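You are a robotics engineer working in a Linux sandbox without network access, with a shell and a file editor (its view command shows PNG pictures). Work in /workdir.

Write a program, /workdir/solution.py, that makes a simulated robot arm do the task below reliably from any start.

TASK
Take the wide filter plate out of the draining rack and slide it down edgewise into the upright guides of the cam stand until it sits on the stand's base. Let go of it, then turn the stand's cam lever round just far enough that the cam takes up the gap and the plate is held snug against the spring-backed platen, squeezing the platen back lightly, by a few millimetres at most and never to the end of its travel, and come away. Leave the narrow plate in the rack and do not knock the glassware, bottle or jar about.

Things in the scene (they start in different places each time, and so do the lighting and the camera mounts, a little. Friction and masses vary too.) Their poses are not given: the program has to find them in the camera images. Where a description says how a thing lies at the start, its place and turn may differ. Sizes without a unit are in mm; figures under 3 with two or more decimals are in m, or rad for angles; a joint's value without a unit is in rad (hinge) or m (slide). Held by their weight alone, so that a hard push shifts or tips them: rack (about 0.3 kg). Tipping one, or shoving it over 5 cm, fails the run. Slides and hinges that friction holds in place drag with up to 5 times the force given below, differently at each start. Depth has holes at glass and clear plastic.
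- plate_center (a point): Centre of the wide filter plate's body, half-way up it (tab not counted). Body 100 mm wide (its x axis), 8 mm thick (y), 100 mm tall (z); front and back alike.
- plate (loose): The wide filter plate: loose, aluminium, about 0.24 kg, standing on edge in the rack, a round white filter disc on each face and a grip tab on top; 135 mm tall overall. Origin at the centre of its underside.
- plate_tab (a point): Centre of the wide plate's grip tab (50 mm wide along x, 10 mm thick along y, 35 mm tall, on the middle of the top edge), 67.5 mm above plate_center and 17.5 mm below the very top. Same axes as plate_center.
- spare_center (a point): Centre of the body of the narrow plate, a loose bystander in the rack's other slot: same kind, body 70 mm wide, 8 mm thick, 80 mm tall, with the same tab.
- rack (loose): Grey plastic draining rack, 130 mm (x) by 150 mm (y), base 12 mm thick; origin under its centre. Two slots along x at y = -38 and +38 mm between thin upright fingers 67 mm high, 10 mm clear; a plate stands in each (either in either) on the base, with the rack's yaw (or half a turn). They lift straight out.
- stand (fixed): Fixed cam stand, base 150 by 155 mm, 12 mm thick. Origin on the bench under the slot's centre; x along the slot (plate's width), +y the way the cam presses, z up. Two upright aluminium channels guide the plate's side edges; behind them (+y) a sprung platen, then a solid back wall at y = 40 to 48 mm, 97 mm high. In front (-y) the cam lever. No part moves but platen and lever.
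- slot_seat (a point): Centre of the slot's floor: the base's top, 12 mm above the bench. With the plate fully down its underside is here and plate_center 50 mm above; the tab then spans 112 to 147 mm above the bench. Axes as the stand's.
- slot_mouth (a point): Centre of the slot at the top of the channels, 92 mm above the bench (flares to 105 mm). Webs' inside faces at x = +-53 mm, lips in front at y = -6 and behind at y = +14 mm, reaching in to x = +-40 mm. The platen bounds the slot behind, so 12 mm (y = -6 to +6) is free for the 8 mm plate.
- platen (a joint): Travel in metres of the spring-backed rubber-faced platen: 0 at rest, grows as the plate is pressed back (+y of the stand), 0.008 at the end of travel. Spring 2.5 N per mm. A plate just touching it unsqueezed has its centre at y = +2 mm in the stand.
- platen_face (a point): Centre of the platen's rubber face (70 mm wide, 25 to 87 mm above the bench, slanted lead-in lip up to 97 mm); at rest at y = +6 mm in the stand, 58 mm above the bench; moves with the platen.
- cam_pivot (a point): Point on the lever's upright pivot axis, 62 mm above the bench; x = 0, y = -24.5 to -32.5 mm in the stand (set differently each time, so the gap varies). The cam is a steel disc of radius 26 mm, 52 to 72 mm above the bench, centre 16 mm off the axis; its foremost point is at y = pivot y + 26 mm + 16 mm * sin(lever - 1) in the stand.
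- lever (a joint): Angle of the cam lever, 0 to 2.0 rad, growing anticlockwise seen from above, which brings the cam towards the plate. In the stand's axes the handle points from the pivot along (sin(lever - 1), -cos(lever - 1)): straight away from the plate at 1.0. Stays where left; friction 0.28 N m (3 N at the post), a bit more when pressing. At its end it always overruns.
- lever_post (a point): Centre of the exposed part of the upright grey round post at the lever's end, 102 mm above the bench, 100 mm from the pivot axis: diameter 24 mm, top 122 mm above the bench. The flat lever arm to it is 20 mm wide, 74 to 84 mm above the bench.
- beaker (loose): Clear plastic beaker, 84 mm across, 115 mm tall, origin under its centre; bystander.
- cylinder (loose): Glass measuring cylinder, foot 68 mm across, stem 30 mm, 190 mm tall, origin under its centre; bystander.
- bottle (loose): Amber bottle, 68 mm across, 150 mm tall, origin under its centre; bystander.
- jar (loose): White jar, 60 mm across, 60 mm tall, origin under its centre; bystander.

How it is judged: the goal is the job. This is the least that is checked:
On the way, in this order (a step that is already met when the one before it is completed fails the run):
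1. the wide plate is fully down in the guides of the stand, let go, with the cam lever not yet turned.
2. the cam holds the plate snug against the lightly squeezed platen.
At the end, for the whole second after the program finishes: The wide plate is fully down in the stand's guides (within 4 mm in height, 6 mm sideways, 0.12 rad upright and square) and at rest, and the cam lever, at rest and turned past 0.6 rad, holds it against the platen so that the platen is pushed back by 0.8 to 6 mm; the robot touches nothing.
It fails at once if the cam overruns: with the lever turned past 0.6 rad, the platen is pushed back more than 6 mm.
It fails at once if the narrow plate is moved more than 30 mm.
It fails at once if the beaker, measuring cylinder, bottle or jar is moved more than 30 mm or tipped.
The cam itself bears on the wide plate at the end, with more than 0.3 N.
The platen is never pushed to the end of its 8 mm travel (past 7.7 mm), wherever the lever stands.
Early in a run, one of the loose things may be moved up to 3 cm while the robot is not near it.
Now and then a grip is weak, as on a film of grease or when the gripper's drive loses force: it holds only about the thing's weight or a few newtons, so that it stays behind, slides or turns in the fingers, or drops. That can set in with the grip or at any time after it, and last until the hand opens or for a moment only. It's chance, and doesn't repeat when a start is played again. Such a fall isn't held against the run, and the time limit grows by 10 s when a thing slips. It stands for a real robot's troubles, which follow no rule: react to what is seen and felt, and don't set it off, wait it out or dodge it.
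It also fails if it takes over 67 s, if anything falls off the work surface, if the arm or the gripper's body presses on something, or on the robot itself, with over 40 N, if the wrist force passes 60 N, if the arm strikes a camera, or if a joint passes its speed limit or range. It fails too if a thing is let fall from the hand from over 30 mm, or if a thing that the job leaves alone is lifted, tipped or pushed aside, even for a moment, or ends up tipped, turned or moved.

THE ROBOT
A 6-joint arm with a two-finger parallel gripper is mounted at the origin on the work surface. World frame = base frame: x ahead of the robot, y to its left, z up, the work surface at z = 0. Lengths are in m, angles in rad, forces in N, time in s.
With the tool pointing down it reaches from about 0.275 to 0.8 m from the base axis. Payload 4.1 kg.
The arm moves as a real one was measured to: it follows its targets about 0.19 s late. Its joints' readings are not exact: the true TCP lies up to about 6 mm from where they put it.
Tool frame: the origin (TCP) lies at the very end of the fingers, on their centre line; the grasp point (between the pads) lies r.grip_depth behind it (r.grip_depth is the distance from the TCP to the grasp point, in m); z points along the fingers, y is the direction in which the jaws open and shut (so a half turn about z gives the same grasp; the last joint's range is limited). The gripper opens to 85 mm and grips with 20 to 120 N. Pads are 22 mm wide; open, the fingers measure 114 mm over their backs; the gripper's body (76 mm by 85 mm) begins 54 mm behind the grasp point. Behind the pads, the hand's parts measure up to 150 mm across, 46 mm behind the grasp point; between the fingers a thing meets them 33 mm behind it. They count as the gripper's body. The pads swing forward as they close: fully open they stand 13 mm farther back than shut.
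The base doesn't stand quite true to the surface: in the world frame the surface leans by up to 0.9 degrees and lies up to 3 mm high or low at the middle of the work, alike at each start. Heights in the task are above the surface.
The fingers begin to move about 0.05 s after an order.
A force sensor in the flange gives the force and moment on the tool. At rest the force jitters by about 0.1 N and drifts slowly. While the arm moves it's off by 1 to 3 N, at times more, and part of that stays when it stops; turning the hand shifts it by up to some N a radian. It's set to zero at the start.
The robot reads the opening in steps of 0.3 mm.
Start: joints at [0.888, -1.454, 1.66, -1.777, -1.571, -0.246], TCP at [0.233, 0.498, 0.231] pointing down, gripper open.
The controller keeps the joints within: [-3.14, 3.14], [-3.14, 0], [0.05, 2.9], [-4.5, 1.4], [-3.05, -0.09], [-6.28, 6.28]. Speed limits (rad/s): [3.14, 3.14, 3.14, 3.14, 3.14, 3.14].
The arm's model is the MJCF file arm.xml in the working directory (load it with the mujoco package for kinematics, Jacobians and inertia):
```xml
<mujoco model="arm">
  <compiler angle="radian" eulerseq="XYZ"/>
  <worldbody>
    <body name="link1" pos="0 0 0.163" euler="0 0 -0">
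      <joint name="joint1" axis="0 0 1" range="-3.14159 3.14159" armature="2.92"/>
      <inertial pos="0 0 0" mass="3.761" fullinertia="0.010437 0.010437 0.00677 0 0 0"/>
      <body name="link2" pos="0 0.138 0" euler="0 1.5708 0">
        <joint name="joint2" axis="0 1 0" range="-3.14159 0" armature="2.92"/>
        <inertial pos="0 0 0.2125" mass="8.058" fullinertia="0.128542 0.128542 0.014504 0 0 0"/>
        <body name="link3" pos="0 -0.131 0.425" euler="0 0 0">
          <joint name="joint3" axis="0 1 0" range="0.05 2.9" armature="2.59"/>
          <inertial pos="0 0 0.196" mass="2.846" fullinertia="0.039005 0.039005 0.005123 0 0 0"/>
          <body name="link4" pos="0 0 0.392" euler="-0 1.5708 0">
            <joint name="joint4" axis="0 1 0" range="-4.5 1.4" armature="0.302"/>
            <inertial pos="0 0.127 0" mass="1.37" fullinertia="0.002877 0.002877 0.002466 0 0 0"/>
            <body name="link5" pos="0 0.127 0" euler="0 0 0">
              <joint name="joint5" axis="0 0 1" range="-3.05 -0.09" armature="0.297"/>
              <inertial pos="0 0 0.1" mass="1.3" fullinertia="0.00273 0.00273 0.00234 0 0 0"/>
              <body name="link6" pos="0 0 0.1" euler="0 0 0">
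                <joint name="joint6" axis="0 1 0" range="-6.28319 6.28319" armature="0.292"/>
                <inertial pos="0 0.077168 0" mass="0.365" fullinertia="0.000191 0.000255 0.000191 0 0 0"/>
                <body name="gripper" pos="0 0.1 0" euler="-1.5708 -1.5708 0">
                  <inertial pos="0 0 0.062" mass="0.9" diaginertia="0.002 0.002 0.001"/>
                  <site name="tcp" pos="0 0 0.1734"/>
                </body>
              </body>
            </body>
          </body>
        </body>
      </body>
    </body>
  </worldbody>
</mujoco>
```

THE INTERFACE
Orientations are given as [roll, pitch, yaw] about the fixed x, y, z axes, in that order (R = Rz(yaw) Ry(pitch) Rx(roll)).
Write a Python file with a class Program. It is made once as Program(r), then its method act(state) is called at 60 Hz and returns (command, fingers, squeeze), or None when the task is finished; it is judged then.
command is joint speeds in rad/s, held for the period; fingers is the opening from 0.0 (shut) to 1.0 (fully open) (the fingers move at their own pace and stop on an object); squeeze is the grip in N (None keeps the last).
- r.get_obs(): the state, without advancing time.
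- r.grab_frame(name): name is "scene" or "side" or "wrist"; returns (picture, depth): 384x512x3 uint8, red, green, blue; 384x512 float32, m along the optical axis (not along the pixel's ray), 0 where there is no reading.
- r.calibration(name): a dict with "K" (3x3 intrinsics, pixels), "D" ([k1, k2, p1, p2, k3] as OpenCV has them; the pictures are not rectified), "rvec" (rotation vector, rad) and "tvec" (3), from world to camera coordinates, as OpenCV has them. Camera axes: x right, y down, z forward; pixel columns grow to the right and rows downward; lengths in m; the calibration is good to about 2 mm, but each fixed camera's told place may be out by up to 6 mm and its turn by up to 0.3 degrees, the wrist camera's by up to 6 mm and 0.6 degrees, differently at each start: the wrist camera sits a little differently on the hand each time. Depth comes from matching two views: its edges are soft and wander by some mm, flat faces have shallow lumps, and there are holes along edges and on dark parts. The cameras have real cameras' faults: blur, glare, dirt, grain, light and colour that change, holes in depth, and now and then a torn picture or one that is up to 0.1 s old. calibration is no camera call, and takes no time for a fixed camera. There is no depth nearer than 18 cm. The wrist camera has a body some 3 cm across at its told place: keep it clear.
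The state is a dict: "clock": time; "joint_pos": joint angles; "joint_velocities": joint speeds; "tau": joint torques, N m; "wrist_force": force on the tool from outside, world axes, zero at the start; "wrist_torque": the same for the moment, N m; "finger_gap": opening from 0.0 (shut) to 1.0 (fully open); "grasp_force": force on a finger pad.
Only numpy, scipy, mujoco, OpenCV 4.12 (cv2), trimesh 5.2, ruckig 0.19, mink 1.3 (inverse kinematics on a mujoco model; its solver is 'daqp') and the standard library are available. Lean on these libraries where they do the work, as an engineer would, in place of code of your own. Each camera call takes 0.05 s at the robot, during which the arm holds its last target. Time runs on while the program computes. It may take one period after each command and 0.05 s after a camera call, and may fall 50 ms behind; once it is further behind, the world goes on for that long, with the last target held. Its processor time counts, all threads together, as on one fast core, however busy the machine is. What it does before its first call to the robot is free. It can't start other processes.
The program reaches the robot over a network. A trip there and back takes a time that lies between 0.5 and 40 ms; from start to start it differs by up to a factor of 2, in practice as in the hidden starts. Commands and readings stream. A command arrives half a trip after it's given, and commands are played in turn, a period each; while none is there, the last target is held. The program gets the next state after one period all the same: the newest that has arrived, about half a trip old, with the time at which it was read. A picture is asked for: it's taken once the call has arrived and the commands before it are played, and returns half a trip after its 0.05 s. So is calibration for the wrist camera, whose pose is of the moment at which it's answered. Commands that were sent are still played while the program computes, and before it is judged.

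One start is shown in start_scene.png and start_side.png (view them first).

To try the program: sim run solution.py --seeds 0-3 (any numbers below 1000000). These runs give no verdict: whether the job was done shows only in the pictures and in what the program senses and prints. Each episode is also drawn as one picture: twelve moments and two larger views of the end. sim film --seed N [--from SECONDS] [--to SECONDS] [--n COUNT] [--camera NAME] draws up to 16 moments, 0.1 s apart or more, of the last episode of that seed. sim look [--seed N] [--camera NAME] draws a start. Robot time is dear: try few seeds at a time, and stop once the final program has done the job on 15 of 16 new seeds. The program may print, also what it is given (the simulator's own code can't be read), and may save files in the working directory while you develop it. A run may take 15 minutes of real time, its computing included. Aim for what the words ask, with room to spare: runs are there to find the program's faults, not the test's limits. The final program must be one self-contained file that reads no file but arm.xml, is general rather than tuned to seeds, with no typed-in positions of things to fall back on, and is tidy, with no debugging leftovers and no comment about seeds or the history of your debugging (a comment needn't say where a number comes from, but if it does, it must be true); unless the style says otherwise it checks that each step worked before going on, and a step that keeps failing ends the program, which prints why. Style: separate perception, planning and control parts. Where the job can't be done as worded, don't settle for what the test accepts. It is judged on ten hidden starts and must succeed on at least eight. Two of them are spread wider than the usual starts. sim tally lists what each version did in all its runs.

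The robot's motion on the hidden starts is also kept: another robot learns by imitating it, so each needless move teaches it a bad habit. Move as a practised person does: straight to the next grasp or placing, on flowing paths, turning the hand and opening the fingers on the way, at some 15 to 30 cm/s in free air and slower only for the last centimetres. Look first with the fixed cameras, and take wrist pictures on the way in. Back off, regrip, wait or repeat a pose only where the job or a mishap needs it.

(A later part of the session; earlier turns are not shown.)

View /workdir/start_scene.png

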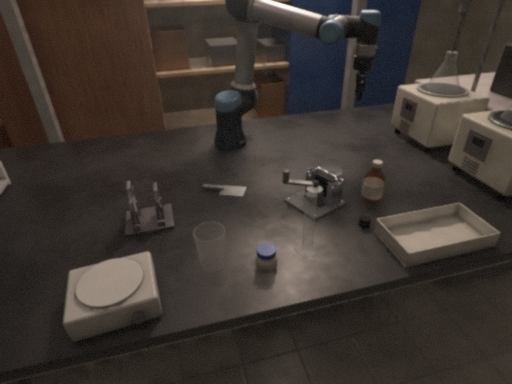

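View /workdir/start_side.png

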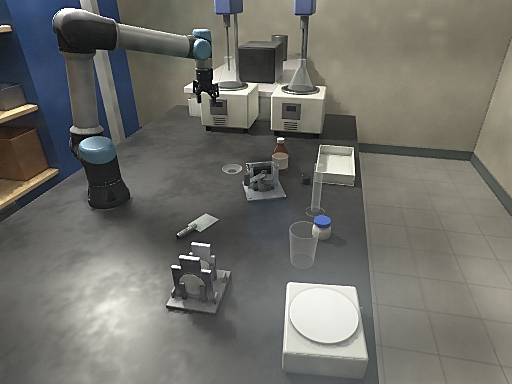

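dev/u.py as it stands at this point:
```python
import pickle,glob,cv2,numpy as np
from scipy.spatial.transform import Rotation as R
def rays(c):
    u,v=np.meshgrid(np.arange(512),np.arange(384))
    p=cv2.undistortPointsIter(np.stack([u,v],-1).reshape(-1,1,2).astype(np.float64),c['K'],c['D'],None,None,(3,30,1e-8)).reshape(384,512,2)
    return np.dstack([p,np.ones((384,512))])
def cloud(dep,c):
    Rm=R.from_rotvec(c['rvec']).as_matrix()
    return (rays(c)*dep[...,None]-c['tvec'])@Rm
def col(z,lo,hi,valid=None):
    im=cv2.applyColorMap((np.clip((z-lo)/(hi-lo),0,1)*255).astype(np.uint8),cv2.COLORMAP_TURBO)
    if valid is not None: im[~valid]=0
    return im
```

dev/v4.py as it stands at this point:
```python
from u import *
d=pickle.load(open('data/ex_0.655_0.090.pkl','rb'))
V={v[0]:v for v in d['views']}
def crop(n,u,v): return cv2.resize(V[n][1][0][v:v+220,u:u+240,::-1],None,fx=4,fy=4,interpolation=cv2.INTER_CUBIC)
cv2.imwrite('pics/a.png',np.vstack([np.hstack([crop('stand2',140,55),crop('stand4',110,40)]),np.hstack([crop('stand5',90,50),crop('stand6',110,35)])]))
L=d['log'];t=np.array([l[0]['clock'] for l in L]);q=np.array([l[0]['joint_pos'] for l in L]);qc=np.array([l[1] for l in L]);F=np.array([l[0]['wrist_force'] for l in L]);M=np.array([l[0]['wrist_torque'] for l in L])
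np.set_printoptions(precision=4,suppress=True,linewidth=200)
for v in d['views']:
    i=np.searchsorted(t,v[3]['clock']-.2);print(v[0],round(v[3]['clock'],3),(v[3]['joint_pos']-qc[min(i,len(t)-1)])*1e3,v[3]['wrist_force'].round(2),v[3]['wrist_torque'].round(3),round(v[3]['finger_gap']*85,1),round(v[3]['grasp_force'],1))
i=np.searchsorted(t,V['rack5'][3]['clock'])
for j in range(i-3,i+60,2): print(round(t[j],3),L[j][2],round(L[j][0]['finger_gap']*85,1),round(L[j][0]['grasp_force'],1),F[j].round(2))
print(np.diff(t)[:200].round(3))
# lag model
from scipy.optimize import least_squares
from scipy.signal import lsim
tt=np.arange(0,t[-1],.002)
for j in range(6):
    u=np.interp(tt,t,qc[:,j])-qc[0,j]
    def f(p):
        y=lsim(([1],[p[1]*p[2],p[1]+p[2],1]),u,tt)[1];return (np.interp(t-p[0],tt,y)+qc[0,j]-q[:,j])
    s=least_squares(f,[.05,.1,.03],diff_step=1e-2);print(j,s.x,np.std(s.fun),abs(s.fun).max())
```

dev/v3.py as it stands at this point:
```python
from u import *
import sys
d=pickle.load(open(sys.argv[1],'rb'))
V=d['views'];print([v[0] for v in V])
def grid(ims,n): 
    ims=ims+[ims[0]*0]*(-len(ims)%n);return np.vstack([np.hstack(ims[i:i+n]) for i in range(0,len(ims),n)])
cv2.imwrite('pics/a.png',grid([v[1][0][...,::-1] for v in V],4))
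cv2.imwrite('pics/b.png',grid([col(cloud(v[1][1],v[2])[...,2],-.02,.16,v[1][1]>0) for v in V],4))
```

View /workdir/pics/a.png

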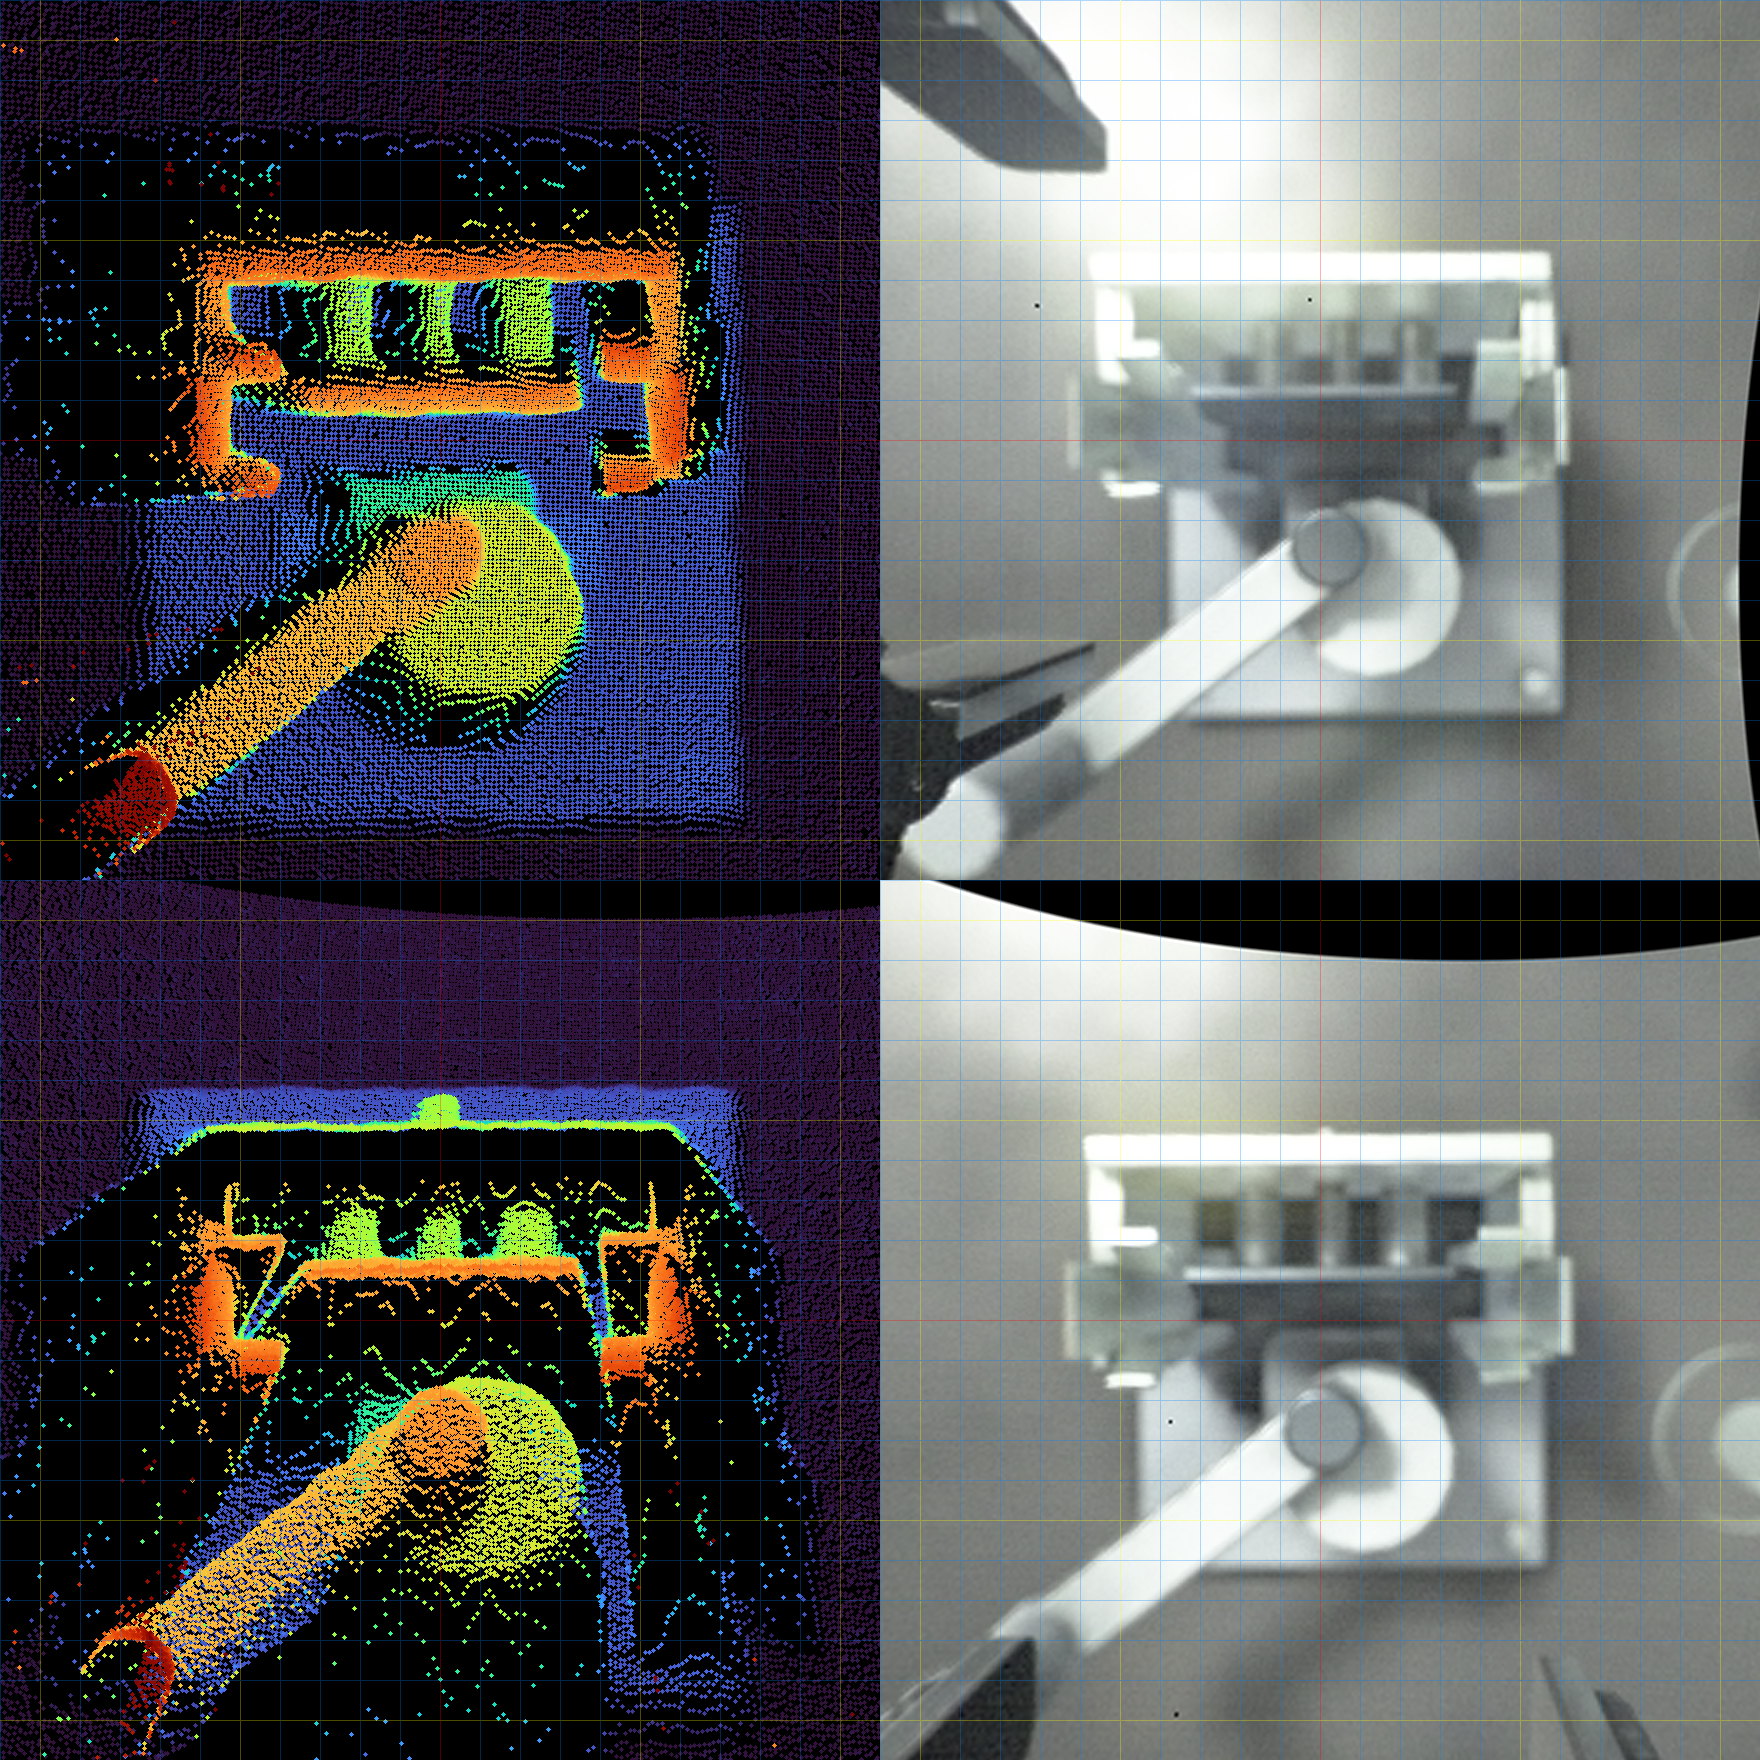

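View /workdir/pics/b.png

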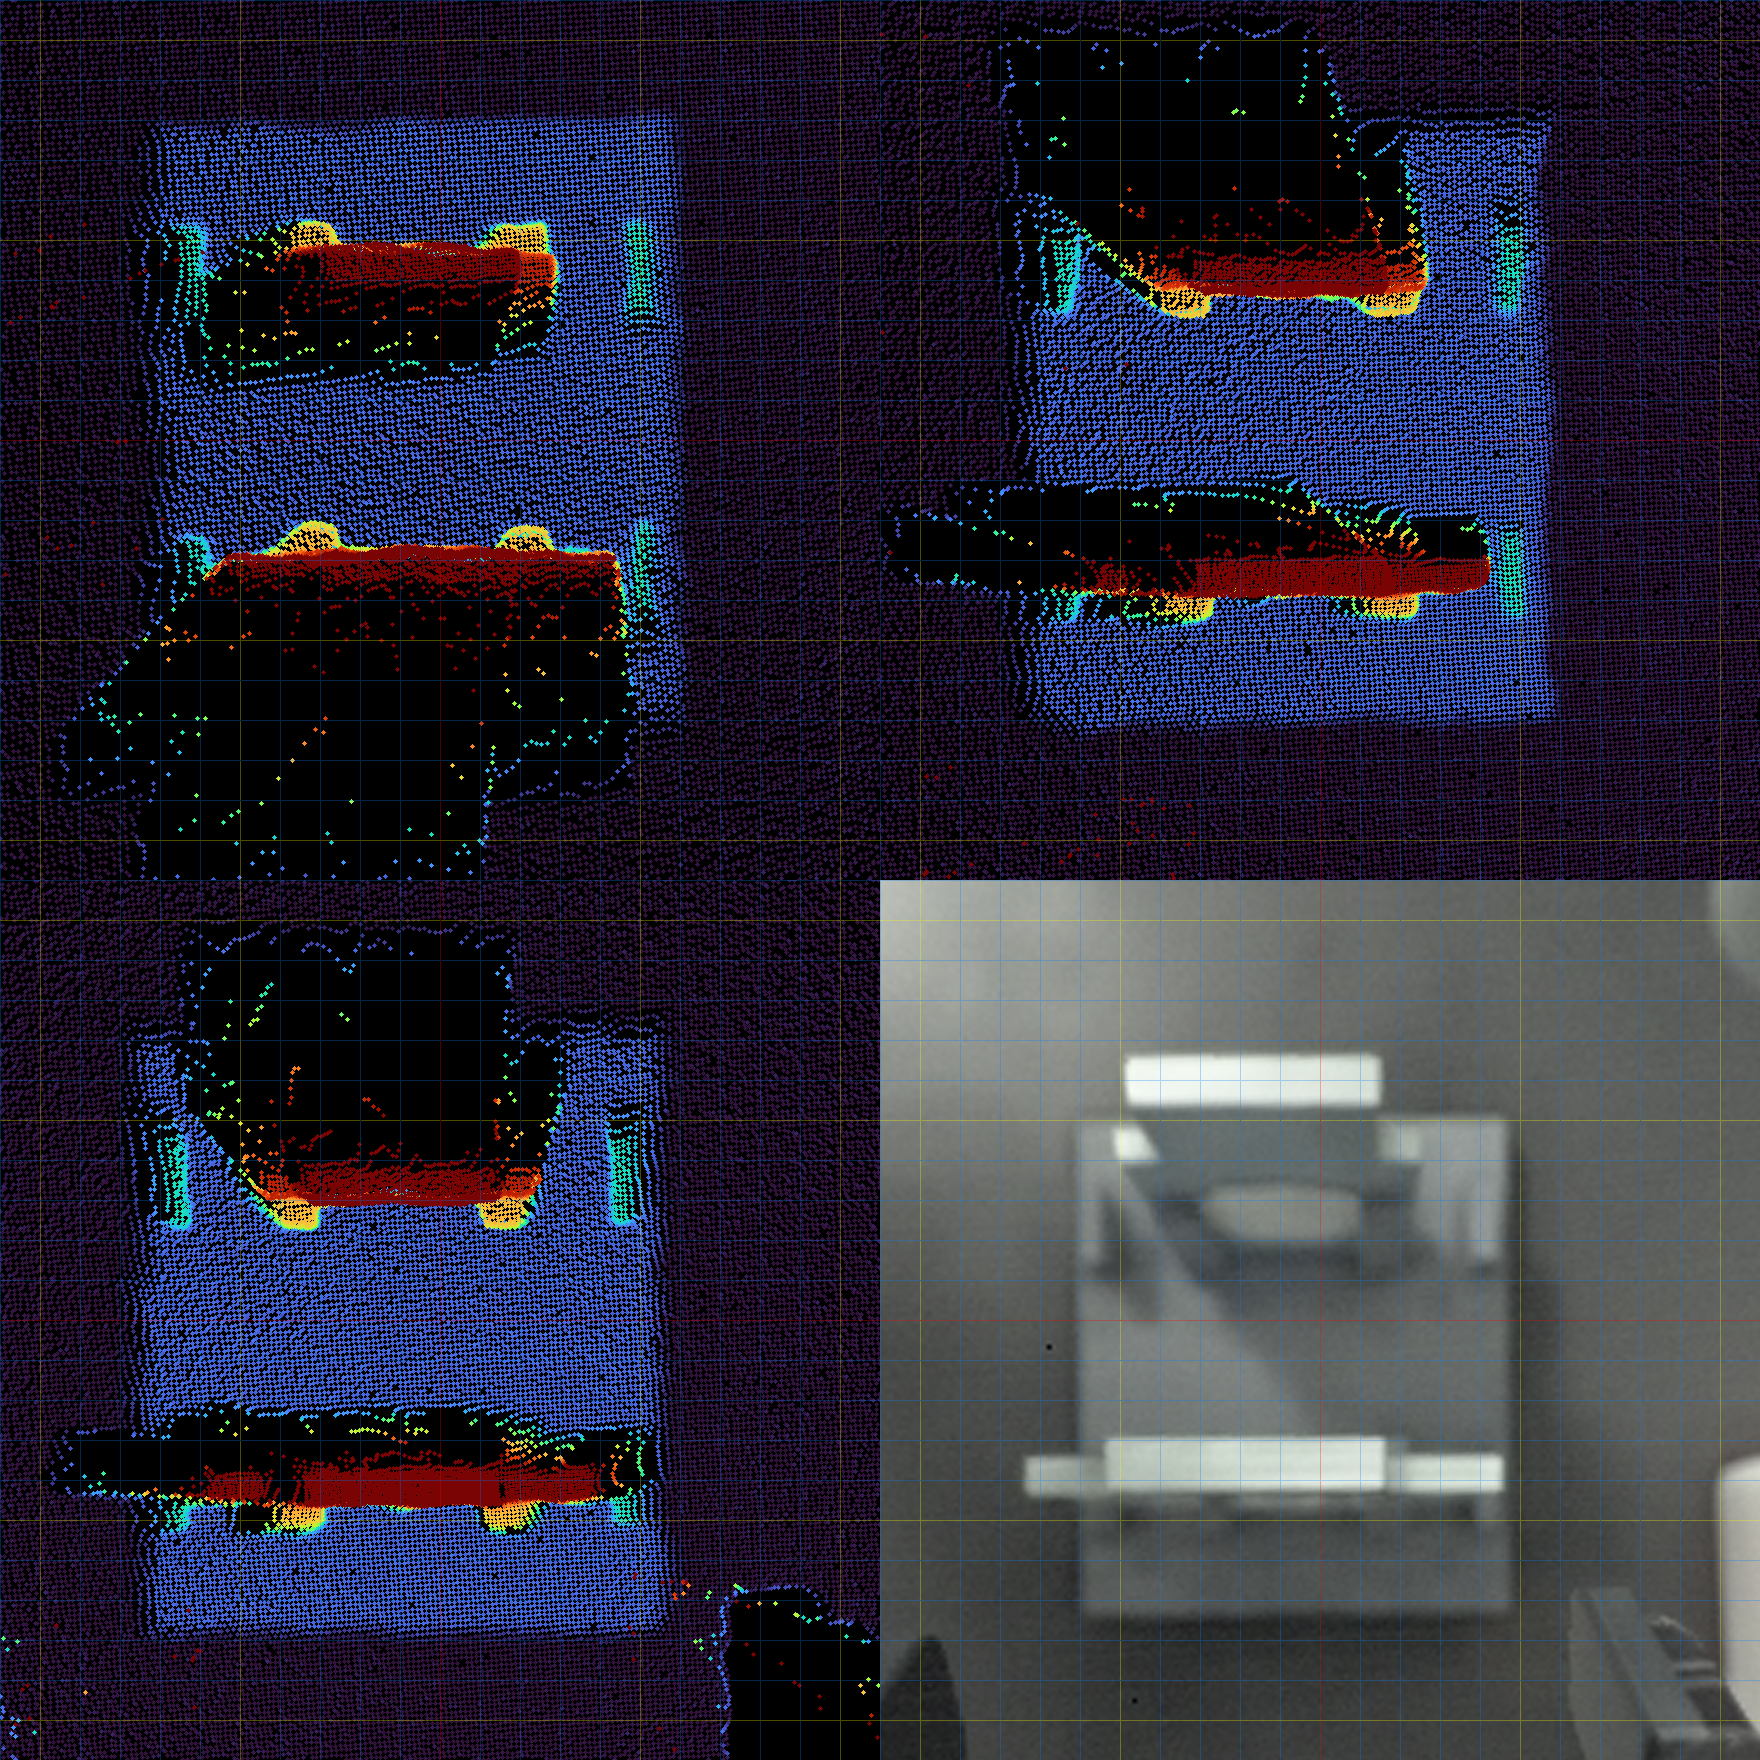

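```bash
cd /workdir; cat > dev/fit1.py <<'E'
from u import *
import time,sys
from scipy.optimize import least_squares
from scipy.ndimage import map_coordinates
np.set_printoptions(precision=2,suppress=True,linewidth=200)
def pose(x=0,y=0,z=0,yaw=0,pitch=0,roll=0):
    T=np.eye(4);T[:3,:3]=R.from_euler('ZYX',[yaw,pitch,roll]).as_matrix();T[:3,3]=x,y,z;return T
def ap(T,P): return P@T[:3,:3].T+T[:3,3]
inv=np.linalg.inv
def box(x0,x1,y0,y1,z0,z1): return [(x0+x1)/2,(y0+y1)/2,(z0+z1)/2,abs(x1-x0)/2,abs(y1-y0)/2,(z1-z0)/2,0]
def disc(x,y,r,z0,z1): return [x,y,(z0+z1)/2,r,r,(z1-z0)/2,r]
def both(x0,x1,*a): return [box(x0,x1,*a),box(-x1,-x0,*a)]
def sdf(P,S):
    q=np.abs(P-S[...,:3])-S[...,3:6];r=S[...,6]
    a,b=q[...,0]+r,q[...,1]+r
    h=np.hypot(np.maximum(a,0),np.maximum(b,0))+np.minimum(np.maximum(a,b),0)-r
    return np.hypot(np.maximum(h,0),np.maximum(q[...,2],0))+np.minimum(np.maximum(h,q[...,2]),0)
FRAME=np.array([box(-75,75,-97,58,0,12),box(-59,59,40,48,12,97),*both(53,59,-10,40,12,92),*both(40,53,-10,-6,12,92),*both(40,53,14,18,12,92),
  *both(56,61,-8,16,92,102),*both(40,53,-13.5,-8.5,92,102),*both(40,53,16.5,21.5,92,102),box(-35,35,6,13,25,88),box(-35,35,8.5,13.5,88,96),*both(15,28,13,40,52,63),box(-4,4,13,56,54,62),box(-500,500,-500,500,-50,0)])*1e-3
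BLOCK=np.array([box(-23,23,-22,22,12,45)])*1e-3
LEVER=np.array([disc(16,0,26,52,72),disc(0,0,11,72,90),box(-10,10,-100,0,74,84),disc(0,-100,12,74,122)])*1e-3
def stand(p):
    T=pose(p[0],p[1],0,p[2]);return [(FRAME,T),(BLOCK,T@pose(0,p[3])),(LEVER,T@pose(0,p[3],0,p[4]-1))]
class View:
    def __init__(s,fr,c):
        s.img,s.dep=fr;s.c=c
        T=np.eye(4);T[:3,:3]=R.from_rotvec(c['rvec']).as_matrix();T[:3,3]=c['tvec'];T=inv(T)
        P=ap(T,rays(c)*s.dep[...,None]);Q=P[s.dep>0];t=Q[(abs(Q[:,2])<.025)&(Q[:,0]<.9)][::11]
        A=np.c_[t[:,:2],np.ones(len(t))];m=np.ones(len(t),bool)
        for tol in(.01,.005,.003,.002):
            k=np.linalg.lstsq(A[m],t[m,2],rcond=None)[0];m=abs(A@k-t[:,2])<tol
        L=pose(0,0,k[2],0,-k[0],k[1]);s.T=inv(L)@T;s.P=ap(inv(L),P)
        kk=np.ones((3,3),np.uint8);s.spread=cv2.dilate(s.dep,kk)-cv2.erode(np.where(s.dep>0,s.dep,9).astype(np.float32),kk)
    def proj(s,P):
        C=ap(inv(s.T),P);return cv2.projectPoints(C,np.zeros(3),np.zeros(3),s.c['K'],s.c['D'])[0][:,0],C[:,2]
def icp(v,model,p,scales=(8,6,4,3,2,1.5,1.5,1.5,1.5,1.5),sp=.012):
    p=np.array(p,float);P=v.P[(v.dep>0)&(v.spread<sp)];P=P[(np.hypot(*(P[:,:2]-p[:2]).T)<.16)&(P[:,2]>.006)]
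    P=P[::max(1,len(P)//3000)]
    for sc in scales:
        parts=model(p);loc=np.array([ap(inv(T),P) for S,T in parts]);D=np.hstack([sdf(l[:,None],S) for l,(S,T) in zip(loc,parts)])
        j=D.argmin(1);own=np.concatenate([[i]*len(S) for i,(S,T) in enumerate(parts)])[j];S=np.vstack([S for S,T in parts])[j];ar=np.arange(len(P))
        r=D[ar,j];J=np.zeros((len(P),len(p)))
        for i in range(len(p)):
            q=p.copy();q[i]+=1e-5;J[:,i]=(sdf(np.array([ap(inv(T),P) for _,T in model(q)])[own,ar],S)-r)/1e-5
        w=1/(1+(r/(sc*1e-3))**2)**2
        p-=np.linalg.solve(J.T@(J*w[:,None])+1e-4*np.eye(len(p)),J.T@(w*r))
    return p,np.mean(abs(r)<.002)
def outline(S,step=.002):
    out=[]
    for k,(x,y,z,a,b,h,r) in enumerate(S):
        if r>0:
            t=np.arange(0,2*np.pi,step/r);out.append(np.c_[x+r*np.cos(t),y+r*np.sin(t),t*0+z+h,np.cos(t),np.sin(t),t*0,t*0+k*4])
        else:
            for e,(n,l,w) in enumerate([((1,0),b,a),((-1,0),b,a),((0,1),a,b),((0,-1),a,b)]):
                t=np.arange(-l+step,l-step/2,step);out.append(np.c_[x+n[0]*w-n[1]*t,y+n[1]*w+n[0]*t,t*0+z+h,t*0+n[0],t*0+n[1],t*0,t*0+k*4+e])
    return np.vstack(out)
EF=outline(np.array([box(-75,75,-97,58,0,12),box(-59,59,40,48,12,97)])*1e-3);EL=outline(LEVER)
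def sedges(p):
    T=pose(p[0],p[1],0,p[2]);return [(EF,T),(EL,T@pose(0,p[3],0,p[4]-1))]
def edges(v,model,p,draw=None,rep=False):
    g=cv2.GaussianBlur(v.img.astype(np.float32).mean(2),(0,0),.8);p=np.array(p)
    for rng in(4,2.5,2):
        def pts(p,o=0): return np.vstack([ap(T,E[:,:3]+o*E[:,3:6]) for E,T in model(p)])
        ids=np.concatenate([E[:,6]+100*i for i,(E,T) in enumerate(model(p))])
        X=pts(p);uv,z=v.proj(X);N=pts(p,1)-X
        t=v.proj(X+1e-3*np.cross([0,0,1],N))[0]-uv;n=np.c_[t[:,1],-t[:,0]];n/=np.linalg.norm(n,axis=1)[:,None];d=v.proj(pts(p,1e-3))[0]-uv;n*=np.sign((n*d).sum(1))[:,None];sc=(n*d).sum(1)
        def H(o):
            u=(uv+n*o).astype(np.float32)[None];return cv2.remap(np.where(v.dep>0,v.P[...,2],np.nan).astype(np.float32),u[...,0],u[...,1],0,borderValue=np.nan)[0]
        ok=(abs(H(-3)-X[:,2])<.008)&(H(4)<X[:,2]-.003)
        o=np.arange(-rng-.5,rng+.51,.25);u=(uv[:,None]+n[:,None]*o[:,None]).astype(np.float32);I=cv2.remap(g,u[...,0],u[...,1],cv2.INTER_LINEAR)
        G=abs(I[:,4:]-I[:,:-4]);k=G.argmax(1);m=G.max(1);ok&=(k>0)&(k<G.shape[1]-1)&(m>2)
        W=np.maximum(G-.7*m[:,None],0);off=(W@o[2:-2])/(W.sum(1)+1e-9)
        J=np.array([((v.proj(pts(p+1e-5*e))[0]-uv)*n).sum(1)/1e-5 for e in np.eye(len(p))]).T
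        dp=np.zeros(len(p))
        for _ in range(5):
            r=off-J@dp;w=ok*np.minimum(m/10,1)/(1+(r/.7)**2);dp=np.linalg.solve(J.T@(J*w[:,None])+np.eye(len(p)),J.T@(w*off))
        p=p+dp
    if draw is not None:
        im=cv2.resize(v.img[...,::-1],None,fx=3,fy=3,interpolation=cv2.INTER_CUBIC)
        for a,k in zip(uv,ok): cv2.circle(im,tuple(np.round(a*3+1).astype(int).tolist()),1,(0,255,0) if k else (0,0,255),-1)
        draw.append(im[100:900,350:1250])
    return p,{int(i):round(np.median((r/sc)[ok&(ids==i)]),1).item() for i in np.unique(ids) if (ok&(ids==i)).sum()>5}
if __name__=='__main__':
    d=pickle.load(open('data/ex_0.655_0.090.pkl','rb'));dr=[]
    for n,fr,c,st in d['views']:
        if n[:4] not in('stan','over'): continue
        v=View(fr,c);t=time.time();p,q=icp(v,stand,[.655,.09,.39,-.0285,.2]);t=time.time()-t
        p2,e=edges(v,sedges,p,dr);print(n,p*1e3,round(q,2),round(t,3),(p2-p)*1e3,e)
    cv2.imwrite('pics/a.png',np.vstack([np.hstack(dr[1:3]),np.hstack([dr[4],dr[-1]])]))
E
python dev/fit1.py
```

View /workdir/pics/a.png

```text
stand0 [651.65  91.24 402.01 -30.5   99.47] 0.88 0.131 [-2.61 -0.36 30.81  1.73 -9.73] {0: -0.3, 1: -1.5, 3: -0.4, 6: 0.1, 7: 0.4, 100: 0.3, 104: -0.4, 108: -0.4, 109: -0.3, 112: -0.4}
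stand1 [650.95  92.62 423.95 -29.01  92.76] 0.94 0.115 [-0.24  0.55  5.37  0.19 -6.78] {0: -0.5, 1: -1.1, 3: -0.5, 6: 0.0, 7: 0.4, 100: 0.1, 104: -0.4, 108: -0.3, 109: -0.6, 112: -0.6}
stand2 [652.74  89.52 348.31 -23.8  189.96] 0.86 0.118 [  -2.5     3.91   87.71   -5.32 -112.52] {0: -0.5, 1: -1.0, 3: -0.3, 6: -0.4, 7: 0.4, 100: -0.2, 104: 0.0, 108: -0.2, 109: -0.9}
stand3 [651.89  91.6  393.14 -27.83 120.86] 0.87 0.124 [ -1.57   0.62  38.81  -0.86 -21.97] {0: -0.2, 1: -1.2, 2: -0.9, 3: -0.5, 6: 0.0, 7: 0.5, 100: 0.0, 104: -0.7, 108: -0.6, 109: -0.3}
stand4 [652.61  86.21 400.26 -31.03 101.18] 0.84 0.117 [-3.1  -0.76 24.45  1.6  -8.31] {0: -0.5, 1: -1.0, 3: -0.0, 100: -0.0, 104: -0.1, 108: -0.4, 109: -0.3}
stand5 [650.72  84.02 432.41 -28.53  76.63] 0.95 0.111 [-0.86 -0.49 -4.18 -0.2  15.99] {0: -0.2, 1: -1.4, 3: -0.2, 6: -0.1, 7: 0.4, 100: -0.0, 104: -0.5, 108: -0.4, 109: -0.3, 112: -0.2}
stand6 [649.31  86.3  431.84 -29.73  86.46] 0.95 0.095 [ -0.23  -0.09  -0.11   0.75 -10.1 ] {0: -0.8, 1: -0.7, 2: 0.0, 3: -0.1, 100: -0.2, 104: 0.1, 108: 0.3, 109: 0.3, 112: -0.1}
stand7 [653.91  89.02 382.38 -23.11 141.03] 0.83 0.102 [ -3.18   5.36  51.77  -5.96 -44.97] {0: -0.1, 1: -1.1, 2: -1.6, 3: -0.1, 6: 0.3, 7: 0.5, 100: -0.1, 104: -0.4, 108: -0.5, 109: -0.5}
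stand8 [650.18  91.24 433.39 -29.16 112.03] 0.95 0.071 [ -0.33   0.19  -3.54   0.51 -33.24] {0: -0.9, 1: -0.3, 3: -0.7, 6: -0.4, 7: -0.0, 100: -0.2, 104: 0.5, 108: -0.3, 109: -0.3, 112: -1.0}
stand9 [650.63  91.88 427.99 -29.04  81.52] 0.94 0.133 [-0.58 -0.02  4.86  0.34  5.43] {0: -0.4, 1: -1.3, 2: -1.0, 3: -0.3, 6: 0.5, 7: 0.7, 100: 0.2, 104: -0.4, 108: -0.3, 109: -0.4, 112: -1.0}
over [651.37  92.27 425.06 -28.83  91.81] 0.91 0.136 [-0.45  0.53  5.86  0.05 -0.  ] {0: -0.3, 1: -1.2, 2: -0.7, 3: -0.2, 6: 0.2, 7: 0.5, 100: 0.0, 104: 0.0, 108: -0.5, 109: -0.5, 112: -1.1}
over2 [651.15  92.47 425.17 -28.32  96.15] 0.93 0.109 [-0.23  0.4   6.11 -0.52 -7.37] {0: -0.4, 1: -1.2, 2: -0.7, 3: -0.4, 6: 0.1, 7: 0.5, 100: 0.0, 104: 0.4, 108: -0.4, 109: -0.7, 112: -0.8}
```

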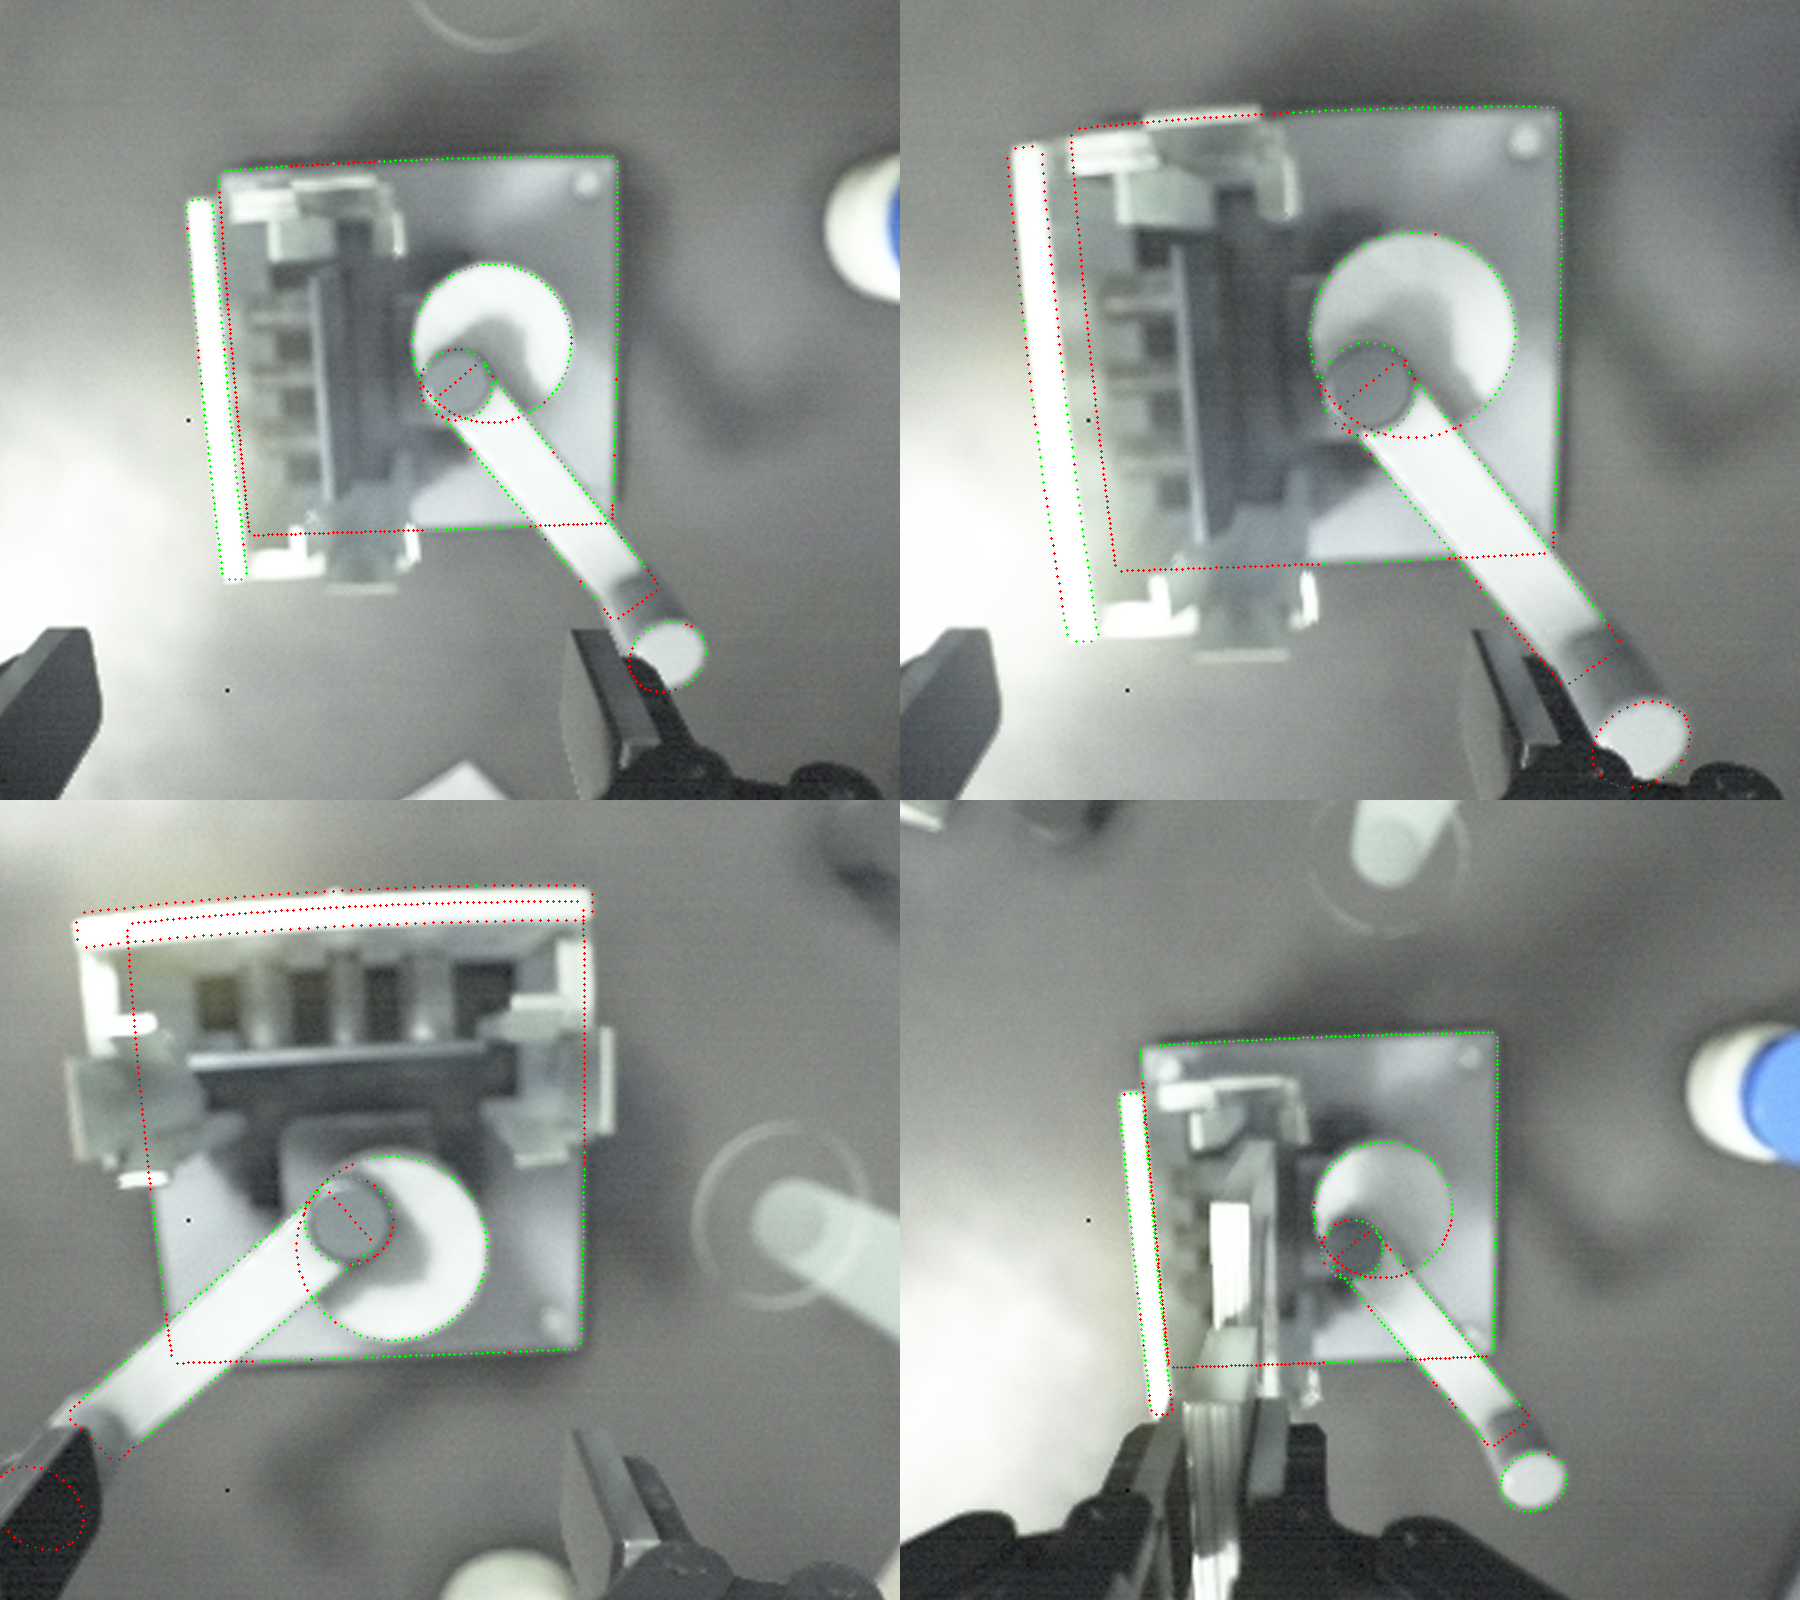

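```bash
cd /workdir; cat > dev/v7.py <<'E'
from u import *
fs=sorted(glob.glob('data/cap*'));rows=[]
for f in fs[:10:2]:
    d=pickle.load(open(f,'rb'));row=[]
    for u0 in(100,295):
        im,dep=d['wrist'][0];sl=np.s_[215:295,u0:u0+80]
        big=cv2.resize(im[sl][...,::-1],None,fx=5,fy=5,interpolation=cv2.INTER_CUBIC);o=big.copy()
        for k in range(3):
            h=cv2.resize((d['wrist'][k][1][sl]==0).astype(np.uint8),None,fx=5,fy=5,interpolation=0)
            cv2.drawContours(o,cv2.findContours(h,cv2.RETR_LIST,cv2.CHAIN_APPROX_NONE)[0],-1,[(0,0,255),(0,255,0),(255,0,0)][k],1)
        row+=[big,o]
    rows.append(np.hstack(row))
cv2.imwrite('pics/a.png',np.vstack(rows))
E
python dev/v7.py
```

View /workdir/pics/a.png

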